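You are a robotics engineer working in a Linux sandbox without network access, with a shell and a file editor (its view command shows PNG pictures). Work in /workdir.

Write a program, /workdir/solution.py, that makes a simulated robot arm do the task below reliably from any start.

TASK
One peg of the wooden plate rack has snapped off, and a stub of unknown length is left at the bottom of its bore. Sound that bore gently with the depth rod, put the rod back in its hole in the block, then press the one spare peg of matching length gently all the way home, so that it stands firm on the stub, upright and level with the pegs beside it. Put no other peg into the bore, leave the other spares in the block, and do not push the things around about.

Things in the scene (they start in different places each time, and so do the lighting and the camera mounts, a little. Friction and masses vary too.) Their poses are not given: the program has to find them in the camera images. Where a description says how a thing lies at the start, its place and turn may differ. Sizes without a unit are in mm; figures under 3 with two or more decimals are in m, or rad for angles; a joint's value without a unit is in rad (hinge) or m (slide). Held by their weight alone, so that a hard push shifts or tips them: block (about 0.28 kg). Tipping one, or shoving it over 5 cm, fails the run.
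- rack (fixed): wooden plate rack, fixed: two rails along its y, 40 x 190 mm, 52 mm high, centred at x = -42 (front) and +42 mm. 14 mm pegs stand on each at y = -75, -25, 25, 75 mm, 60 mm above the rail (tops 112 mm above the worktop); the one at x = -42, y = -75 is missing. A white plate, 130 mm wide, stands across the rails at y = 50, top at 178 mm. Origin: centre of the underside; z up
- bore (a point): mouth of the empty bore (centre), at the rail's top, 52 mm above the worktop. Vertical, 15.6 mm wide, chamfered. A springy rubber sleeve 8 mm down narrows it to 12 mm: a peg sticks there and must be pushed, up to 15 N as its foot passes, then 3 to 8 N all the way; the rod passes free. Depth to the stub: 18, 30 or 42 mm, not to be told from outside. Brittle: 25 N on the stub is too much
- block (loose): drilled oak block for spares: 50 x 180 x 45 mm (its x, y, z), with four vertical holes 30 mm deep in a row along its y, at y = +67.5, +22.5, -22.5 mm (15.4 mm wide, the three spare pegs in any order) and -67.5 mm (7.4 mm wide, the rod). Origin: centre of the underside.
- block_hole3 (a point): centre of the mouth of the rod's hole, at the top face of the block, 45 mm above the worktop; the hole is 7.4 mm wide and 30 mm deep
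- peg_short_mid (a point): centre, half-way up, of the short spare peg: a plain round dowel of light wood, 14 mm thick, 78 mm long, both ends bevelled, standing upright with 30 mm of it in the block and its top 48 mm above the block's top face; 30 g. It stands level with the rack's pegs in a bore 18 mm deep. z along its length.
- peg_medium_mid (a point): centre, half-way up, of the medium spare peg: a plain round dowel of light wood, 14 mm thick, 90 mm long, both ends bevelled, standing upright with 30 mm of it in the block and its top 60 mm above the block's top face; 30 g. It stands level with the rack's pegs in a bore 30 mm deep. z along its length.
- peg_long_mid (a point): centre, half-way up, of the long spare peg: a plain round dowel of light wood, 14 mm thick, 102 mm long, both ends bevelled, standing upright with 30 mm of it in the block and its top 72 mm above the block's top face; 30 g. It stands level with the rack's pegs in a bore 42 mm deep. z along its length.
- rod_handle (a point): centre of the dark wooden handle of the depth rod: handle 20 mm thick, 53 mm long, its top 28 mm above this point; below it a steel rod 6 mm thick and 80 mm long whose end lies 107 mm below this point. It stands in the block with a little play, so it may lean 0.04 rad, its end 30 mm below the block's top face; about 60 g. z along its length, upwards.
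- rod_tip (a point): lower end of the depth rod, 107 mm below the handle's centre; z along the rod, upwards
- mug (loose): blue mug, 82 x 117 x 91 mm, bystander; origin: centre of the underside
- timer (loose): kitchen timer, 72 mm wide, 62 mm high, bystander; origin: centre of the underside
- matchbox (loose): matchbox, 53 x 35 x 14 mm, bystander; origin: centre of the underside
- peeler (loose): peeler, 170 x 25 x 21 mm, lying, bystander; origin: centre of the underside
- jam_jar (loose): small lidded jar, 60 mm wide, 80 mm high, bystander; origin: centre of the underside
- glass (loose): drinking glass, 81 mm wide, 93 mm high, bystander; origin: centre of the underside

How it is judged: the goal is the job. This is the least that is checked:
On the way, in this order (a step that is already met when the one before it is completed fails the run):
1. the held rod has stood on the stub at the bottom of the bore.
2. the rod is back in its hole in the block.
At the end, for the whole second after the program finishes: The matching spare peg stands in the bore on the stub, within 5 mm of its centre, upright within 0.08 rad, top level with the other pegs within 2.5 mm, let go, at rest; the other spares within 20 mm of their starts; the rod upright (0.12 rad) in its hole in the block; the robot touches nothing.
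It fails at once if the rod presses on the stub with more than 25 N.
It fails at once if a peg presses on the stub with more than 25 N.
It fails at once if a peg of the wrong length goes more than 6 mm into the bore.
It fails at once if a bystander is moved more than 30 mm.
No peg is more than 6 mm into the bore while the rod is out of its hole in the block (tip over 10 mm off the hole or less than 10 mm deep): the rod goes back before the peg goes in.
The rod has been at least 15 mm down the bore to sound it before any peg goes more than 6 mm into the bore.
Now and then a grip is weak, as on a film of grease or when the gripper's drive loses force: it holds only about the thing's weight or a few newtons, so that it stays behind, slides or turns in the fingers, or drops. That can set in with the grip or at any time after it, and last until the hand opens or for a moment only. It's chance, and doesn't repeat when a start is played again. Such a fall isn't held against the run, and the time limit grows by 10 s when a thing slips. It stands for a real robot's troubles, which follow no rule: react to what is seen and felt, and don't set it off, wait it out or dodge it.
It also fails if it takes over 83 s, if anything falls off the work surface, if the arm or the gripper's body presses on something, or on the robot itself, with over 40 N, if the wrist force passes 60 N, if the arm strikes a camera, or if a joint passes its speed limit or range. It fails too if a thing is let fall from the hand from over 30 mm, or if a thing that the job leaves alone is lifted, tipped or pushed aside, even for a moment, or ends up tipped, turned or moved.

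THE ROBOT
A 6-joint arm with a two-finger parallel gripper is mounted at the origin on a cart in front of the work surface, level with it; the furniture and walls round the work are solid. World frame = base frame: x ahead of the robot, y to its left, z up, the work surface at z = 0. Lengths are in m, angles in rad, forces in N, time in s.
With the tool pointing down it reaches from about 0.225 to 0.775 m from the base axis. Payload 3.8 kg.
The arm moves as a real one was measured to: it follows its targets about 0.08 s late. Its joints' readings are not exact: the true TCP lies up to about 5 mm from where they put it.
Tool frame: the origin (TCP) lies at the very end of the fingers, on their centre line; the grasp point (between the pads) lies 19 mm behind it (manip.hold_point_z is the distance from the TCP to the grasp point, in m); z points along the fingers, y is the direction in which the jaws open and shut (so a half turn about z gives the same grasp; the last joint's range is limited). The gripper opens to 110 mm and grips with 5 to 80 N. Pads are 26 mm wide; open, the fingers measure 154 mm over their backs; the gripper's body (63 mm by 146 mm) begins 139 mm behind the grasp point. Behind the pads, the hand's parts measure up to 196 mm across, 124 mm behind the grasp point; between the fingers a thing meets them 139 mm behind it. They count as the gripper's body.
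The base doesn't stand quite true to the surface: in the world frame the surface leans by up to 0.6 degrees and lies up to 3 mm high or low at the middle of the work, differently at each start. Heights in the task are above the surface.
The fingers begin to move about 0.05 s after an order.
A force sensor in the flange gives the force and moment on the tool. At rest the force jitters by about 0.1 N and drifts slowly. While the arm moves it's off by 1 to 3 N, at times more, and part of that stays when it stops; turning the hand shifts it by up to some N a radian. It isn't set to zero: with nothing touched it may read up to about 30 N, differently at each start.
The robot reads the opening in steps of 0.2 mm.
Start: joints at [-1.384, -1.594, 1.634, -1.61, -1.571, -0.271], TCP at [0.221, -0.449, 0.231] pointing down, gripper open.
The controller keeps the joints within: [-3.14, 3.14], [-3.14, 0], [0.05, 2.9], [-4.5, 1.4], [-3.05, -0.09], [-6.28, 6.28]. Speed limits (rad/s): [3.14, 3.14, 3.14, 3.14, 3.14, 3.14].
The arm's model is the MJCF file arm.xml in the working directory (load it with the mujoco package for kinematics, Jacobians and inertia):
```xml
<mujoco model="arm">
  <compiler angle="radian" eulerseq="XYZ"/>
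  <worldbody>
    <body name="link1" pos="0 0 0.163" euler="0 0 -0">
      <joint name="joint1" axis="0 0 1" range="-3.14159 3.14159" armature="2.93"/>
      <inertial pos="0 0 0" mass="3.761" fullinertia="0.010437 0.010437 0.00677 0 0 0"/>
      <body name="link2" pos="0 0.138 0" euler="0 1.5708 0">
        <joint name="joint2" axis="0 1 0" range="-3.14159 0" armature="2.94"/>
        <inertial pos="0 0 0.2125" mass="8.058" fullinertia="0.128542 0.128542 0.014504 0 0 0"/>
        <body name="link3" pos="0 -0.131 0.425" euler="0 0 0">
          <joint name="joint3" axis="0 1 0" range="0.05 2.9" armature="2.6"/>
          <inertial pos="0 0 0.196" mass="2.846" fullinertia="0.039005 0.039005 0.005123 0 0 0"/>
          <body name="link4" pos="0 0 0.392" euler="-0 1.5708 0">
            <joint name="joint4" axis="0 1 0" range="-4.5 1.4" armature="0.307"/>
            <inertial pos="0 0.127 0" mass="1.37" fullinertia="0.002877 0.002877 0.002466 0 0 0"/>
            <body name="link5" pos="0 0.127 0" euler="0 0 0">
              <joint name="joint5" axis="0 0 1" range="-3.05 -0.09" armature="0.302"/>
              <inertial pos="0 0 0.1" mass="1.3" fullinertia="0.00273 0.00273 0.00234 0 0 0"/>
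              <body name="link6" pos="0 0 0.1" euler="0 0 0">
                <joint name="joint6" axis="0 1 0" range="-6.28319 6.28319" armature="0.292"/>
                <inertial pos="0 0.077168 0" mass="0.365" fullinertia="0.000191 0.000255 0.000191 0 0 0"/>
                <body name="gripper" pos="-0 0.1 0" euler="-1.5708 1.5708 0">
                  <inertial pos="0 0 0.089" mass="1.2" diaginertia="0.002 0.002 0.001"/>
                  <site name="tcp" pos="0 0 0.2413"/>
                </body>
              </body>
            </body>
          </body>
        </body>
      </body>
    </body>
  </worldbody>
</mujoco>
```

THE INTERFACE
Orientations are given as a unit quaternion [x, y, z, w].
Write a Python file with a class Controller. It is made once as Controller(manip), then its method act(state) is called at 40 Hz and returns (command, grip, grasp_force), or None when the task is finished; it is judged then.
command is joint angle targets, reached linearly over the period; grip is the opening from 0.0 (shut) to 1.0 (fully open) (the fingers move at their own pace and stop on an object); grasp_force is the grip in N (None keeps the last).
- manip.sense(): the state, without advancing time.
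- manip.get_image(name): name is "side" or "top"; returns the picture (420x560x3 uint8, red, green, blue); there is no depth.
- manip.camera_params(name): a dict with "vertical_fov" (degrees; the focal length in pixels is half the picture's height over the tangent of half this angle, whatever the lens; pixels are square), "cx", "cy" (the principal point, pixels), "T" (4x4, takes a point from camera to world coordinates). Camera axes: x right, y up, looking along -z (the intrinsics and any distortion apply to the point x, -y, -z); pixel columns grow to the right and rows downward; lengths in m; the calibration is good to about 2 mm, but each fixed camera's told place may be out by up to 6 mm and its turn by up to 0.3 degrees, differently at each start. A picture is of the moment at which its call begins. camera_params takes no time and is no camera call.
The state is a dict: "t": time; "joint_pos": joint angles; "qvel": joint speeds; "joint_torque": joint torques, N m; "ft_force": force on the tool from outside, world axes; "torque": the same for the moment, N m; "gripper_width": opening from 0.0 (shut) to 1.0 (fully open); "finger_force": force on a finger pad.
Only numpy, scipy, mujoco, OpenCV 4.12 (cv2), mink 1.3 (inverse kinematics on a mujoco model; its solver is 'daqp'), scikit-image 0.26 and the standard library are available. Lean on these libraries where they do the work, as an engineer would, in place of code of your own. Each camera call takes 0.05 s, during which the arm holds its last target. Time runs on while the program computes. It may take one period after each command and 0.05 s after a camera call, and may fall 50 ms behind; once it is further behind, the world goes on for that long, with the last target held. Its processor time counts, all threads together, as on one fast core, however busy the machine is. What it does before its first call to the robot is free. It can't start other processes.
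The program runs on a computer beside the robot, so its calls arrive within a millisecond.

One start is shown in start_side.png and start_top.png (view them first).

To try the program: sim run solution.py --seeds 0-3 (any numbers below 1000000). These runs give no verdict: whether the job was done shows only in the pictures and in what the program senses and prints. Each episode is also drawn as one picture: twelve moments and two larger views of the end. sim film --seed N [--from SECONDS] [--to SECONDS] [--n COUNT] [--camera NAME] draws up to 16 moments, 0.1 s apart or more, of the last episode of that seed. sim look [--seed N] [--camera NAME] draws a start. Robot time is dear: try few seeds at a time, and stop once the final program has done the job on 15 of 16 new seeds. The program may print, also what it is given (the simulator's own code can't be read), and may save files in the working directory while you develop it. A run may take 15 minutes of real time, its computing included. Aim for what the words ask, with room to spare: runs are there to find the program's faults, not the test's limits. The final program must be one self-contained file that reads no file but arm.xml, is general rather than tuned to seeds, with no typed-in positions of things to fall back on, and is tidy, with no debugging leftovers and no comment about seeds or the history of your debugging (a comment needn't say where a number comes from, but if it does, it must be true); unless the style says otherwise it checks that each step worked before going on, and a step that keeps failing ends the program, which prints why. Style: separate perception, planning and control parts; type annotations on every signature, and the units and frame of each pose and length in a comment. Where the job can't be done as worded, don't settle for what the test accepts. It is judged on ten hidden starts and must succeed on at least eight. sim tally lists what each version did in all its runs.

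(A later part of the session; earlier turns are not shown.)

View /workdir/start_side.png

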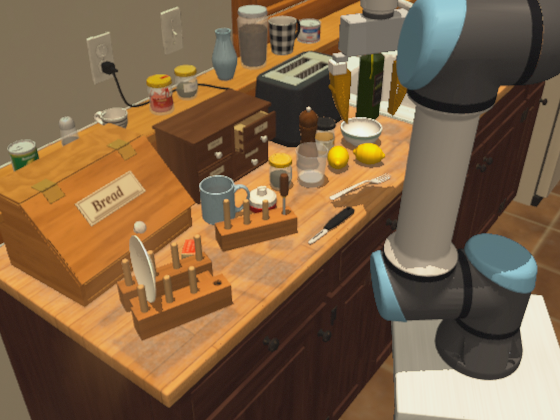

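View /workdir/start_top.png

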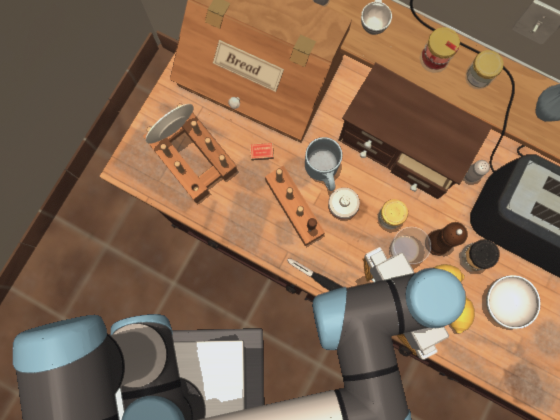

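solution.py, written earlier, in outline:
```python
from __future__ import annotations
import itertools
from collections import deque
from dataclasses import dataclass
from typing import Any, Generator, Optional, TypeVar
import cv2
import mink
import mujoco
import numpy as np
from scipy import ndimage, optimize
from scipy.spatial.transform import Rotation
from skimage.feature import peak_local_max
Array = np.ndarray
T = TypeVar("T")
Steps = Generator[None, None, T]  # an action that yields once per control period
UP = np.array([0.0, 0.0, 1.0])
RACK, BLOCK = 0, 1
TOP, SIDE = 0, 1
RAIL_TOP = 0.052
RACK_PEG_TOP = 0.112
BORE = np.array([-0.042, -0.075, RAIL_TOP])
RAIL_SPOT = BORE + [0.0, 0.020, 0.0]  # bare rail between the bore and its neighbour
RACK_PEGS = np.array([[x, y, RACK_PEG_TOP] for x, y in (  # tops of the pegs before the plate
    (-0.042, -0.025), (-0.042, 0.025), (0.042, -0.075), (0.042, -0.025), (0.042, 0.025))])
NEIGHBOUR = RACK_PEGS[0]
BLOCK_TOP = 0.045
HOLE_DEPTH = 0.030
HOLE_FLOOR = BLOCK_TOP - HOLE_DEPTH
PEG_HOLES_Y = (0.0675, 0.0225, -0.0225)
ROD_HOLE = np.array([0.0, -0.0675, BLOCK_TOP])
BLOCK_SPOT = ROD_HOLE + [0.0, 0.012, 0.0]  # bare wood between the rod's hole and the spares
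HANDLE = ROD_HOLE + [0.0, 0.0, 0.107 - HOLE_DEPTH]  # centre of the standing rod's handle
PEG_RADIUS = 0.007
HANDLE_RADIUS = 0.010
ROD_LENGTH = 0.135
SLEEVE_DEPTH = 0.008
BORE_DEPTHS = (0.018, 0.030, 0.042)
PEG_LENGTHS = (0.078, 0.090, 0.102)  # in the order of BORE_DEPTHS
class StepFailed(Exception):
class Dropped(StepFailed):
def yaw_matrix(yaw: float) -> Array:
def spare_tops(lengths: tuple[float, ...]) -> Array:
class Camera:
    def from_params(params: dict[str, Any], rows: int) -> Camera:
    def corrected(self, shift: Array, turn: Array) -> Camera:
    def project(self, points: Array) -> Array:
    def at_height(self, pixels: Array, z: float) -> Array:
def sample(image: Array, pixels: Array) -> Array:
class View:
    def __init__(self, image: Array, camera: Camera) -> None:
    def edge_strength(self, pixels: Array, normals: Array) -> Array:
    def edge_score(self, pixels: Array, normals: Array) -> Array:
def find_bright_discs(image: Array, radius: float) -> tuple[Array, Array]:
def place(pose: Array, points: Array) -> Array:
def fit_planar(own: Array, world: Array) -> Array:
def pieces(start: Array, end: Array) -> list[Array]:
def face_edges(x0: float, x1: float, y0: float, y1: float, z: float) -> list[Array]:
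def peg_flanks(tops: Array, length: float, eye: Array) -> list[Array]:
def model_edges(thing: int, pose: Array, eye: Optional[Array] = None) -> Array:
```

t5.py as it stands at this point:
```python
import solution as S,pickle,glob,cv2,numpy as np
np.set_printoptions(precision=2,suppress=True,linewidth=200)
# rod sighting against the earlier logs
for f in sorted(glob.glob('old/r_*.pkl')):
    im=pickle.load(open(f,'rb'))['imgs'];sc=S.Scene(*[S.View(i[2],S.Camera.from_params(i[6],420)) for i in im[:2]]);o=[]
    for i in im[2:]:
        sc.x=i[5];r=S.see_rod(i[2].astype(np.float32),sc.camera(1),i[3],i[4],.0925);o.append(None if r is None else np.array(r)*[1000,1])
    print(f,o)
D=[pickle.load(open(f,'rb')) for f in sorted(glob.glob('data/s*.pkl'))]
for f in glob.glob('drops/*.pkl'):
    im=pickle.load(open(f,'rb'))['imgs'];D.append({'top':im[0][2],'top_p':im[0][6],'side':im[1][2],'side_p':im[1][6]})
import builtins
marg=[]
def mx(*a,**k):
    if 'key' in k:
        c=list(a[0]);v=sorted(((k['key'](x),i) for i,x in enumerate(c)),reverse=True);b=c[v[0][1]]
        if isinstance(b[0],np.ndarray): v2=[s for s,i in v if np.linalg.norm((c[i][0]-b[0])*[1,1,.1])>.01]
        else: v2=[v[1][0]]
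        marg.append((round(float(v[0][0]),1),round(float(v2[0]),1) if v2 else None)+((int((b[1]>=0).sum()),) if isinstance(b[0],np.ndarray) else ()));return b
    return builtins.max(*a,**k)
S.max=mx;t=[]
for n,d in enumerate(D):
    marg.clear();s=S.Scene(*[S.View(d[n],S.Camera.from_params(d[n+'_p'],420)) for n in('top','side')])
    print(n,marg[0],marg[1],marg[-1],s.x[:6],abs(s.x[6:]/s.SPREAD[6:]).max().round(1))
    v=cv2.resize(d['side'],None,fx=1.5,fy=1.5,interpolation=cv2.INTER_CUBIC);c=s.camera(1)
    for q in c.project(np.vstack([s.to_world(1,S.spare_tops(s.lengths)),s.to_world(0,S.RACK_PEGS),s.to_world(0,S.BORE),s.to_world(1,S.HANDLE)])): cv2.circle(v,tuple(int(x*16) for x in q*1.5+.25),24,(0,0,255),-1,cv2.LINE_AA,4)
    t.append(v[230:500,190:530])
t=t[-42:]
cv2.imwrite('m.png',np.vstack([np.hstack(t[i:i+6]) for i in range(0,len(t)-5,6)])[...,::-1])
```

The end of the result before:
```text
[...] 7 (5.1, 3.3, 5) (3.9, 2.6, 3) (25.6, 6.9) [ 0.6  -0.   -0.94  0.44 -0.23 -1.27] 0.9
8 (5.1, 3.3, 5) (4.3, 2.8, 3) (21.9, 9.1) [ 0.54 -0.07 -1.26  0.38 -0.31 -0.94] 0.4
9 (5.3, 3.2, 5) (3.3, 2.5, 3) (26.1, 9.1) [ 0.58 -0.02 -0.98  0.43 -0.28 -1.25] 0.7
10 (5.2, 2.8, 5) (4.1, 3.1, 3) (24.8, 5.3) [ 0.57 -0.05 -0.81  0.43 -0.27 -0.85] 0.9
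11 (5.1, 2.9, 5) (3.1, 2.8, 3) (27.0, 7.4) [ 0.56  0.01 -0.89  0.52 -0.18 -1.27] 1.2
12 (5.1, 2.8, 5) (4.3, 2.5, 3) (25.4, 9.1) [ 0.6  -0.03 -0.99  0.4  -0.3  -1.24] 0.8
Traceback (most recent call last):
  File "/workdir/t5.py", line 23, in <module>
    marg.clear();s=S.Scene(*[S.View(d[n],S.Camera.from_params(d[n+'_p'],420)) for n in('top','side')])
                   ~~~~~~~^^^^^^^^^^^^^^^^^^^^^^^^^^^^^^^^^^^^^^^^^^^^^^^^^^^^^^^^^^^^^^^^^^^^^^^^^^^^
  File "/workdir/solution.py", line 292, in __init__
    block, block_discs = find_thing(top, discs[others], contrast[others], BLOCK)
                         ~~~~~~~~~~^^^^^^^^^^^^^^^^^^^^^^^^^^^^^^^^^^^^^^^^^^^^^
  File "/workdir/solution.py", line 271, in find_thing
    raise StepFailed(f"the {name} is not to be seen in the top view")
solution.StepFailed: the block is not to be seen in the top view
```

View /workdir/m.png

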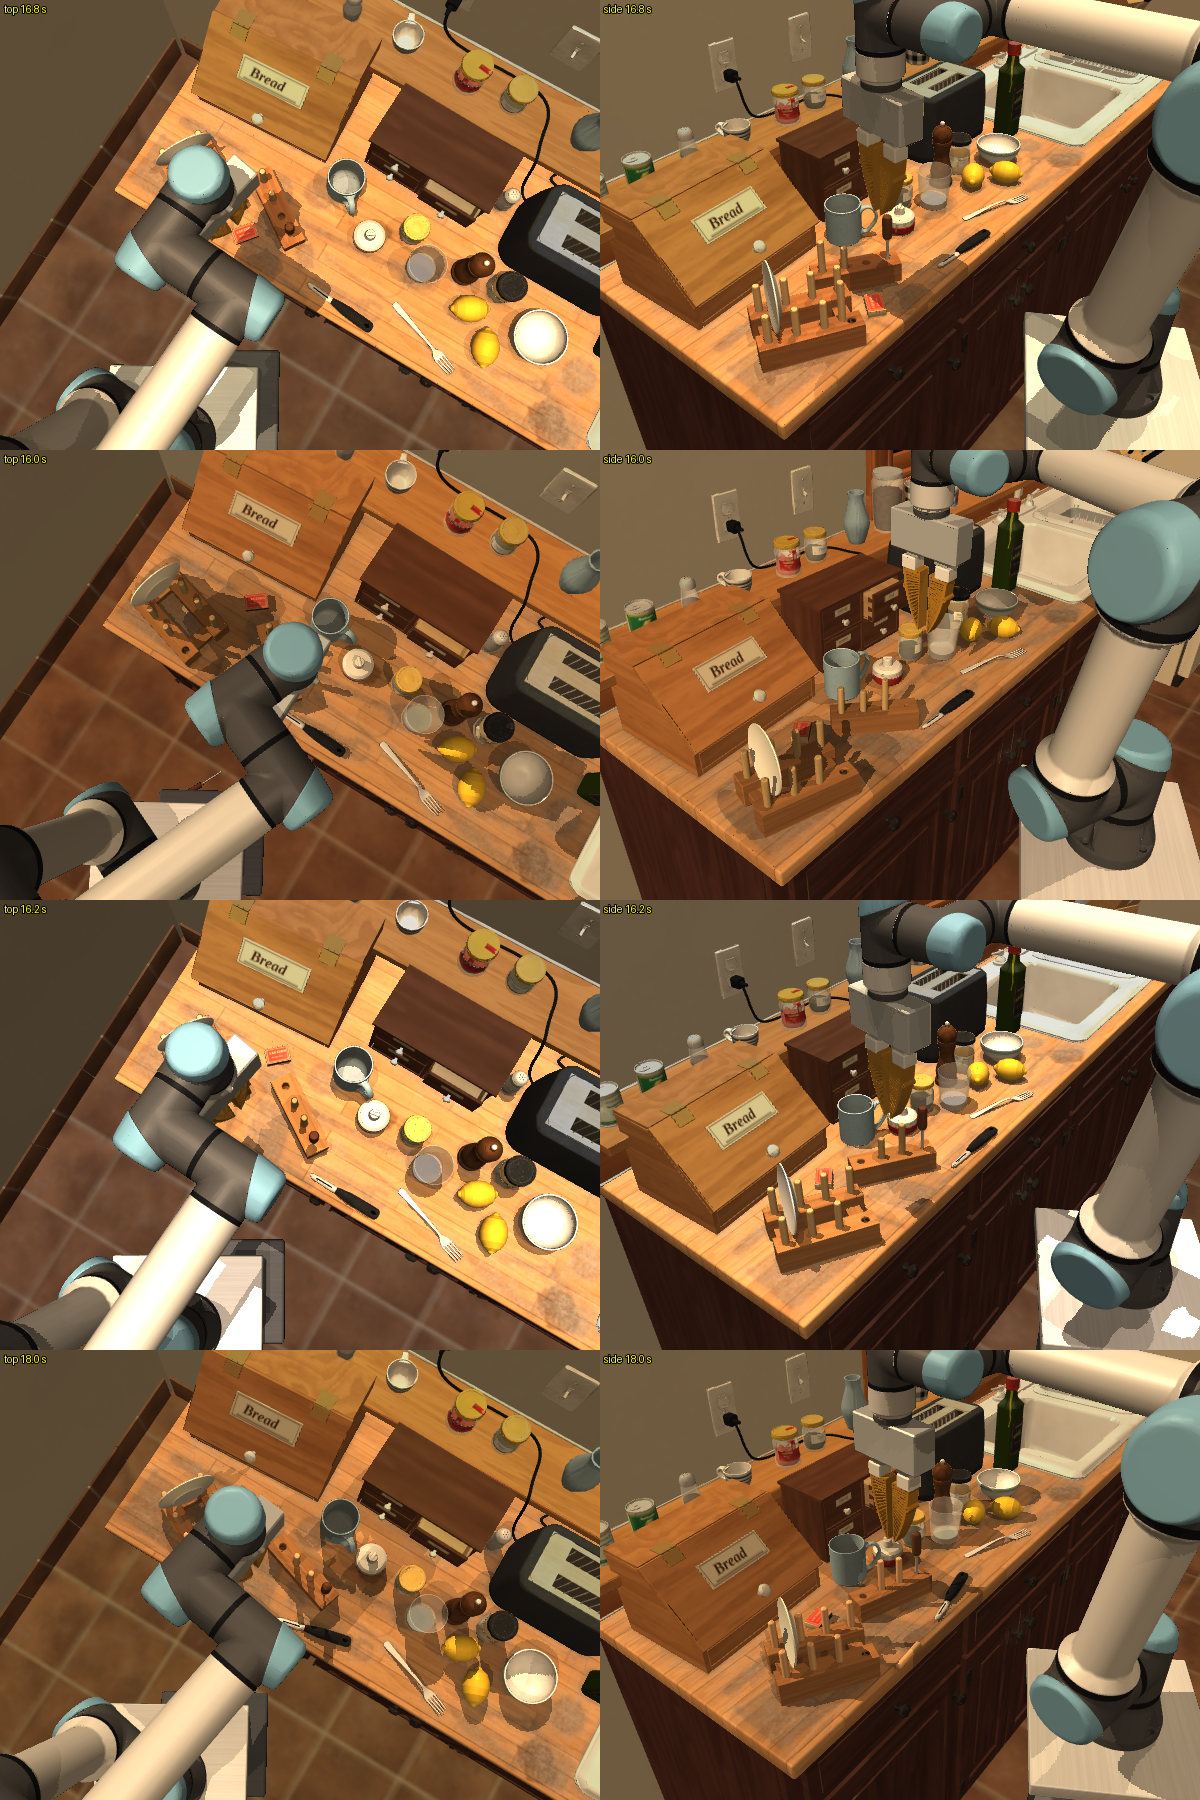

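```bash
cd /workdir; cat > t6.py <<'E'
import solution as S,pickle,glob,cv2,numpy as np
D=[pickle.load(open(f,'rb')) for f in sorted(glob.glob('data/s*.pkl'))];t=[]
for n,d in enumerate(D):
    try: S.Scene(*[S.View(d[k],S.Camera.from_params(d[k+'_p'],420)) for k in('top','side')]);bad=n in(1,11)
    except S.StepFailed as e: print(n,e);bad=True
    if bad:
        p,c=S.find_bright_discs(d['top'].astype(np.float32),3.3)
        v=cv2.resize(d['top'],None,fx=3,fy=3,interpolation=cv2.INTER_CUBIC)
        for q,cc in zip(p,c):
            u=tuple(int(x) for x in q*3+1);cv2.circle(v,u,14,(0,0,255));cv2.putText(v,str(int(cc*100)),(u[0]+14,u[1]),0,.4,(0,0,0))
        t.append(v[240:900,330:1080])
t+=[t[0]*0]*(len(t)%2)
cv2.imwrite('m.png',np.vstack([np.hstack(t[i:i+2]) for i in range(0,len(t),2)])[...,::-1])
E
python t6.py
```

View /workdir/m.png

```text
13 the block is not to be seen in the top view
```

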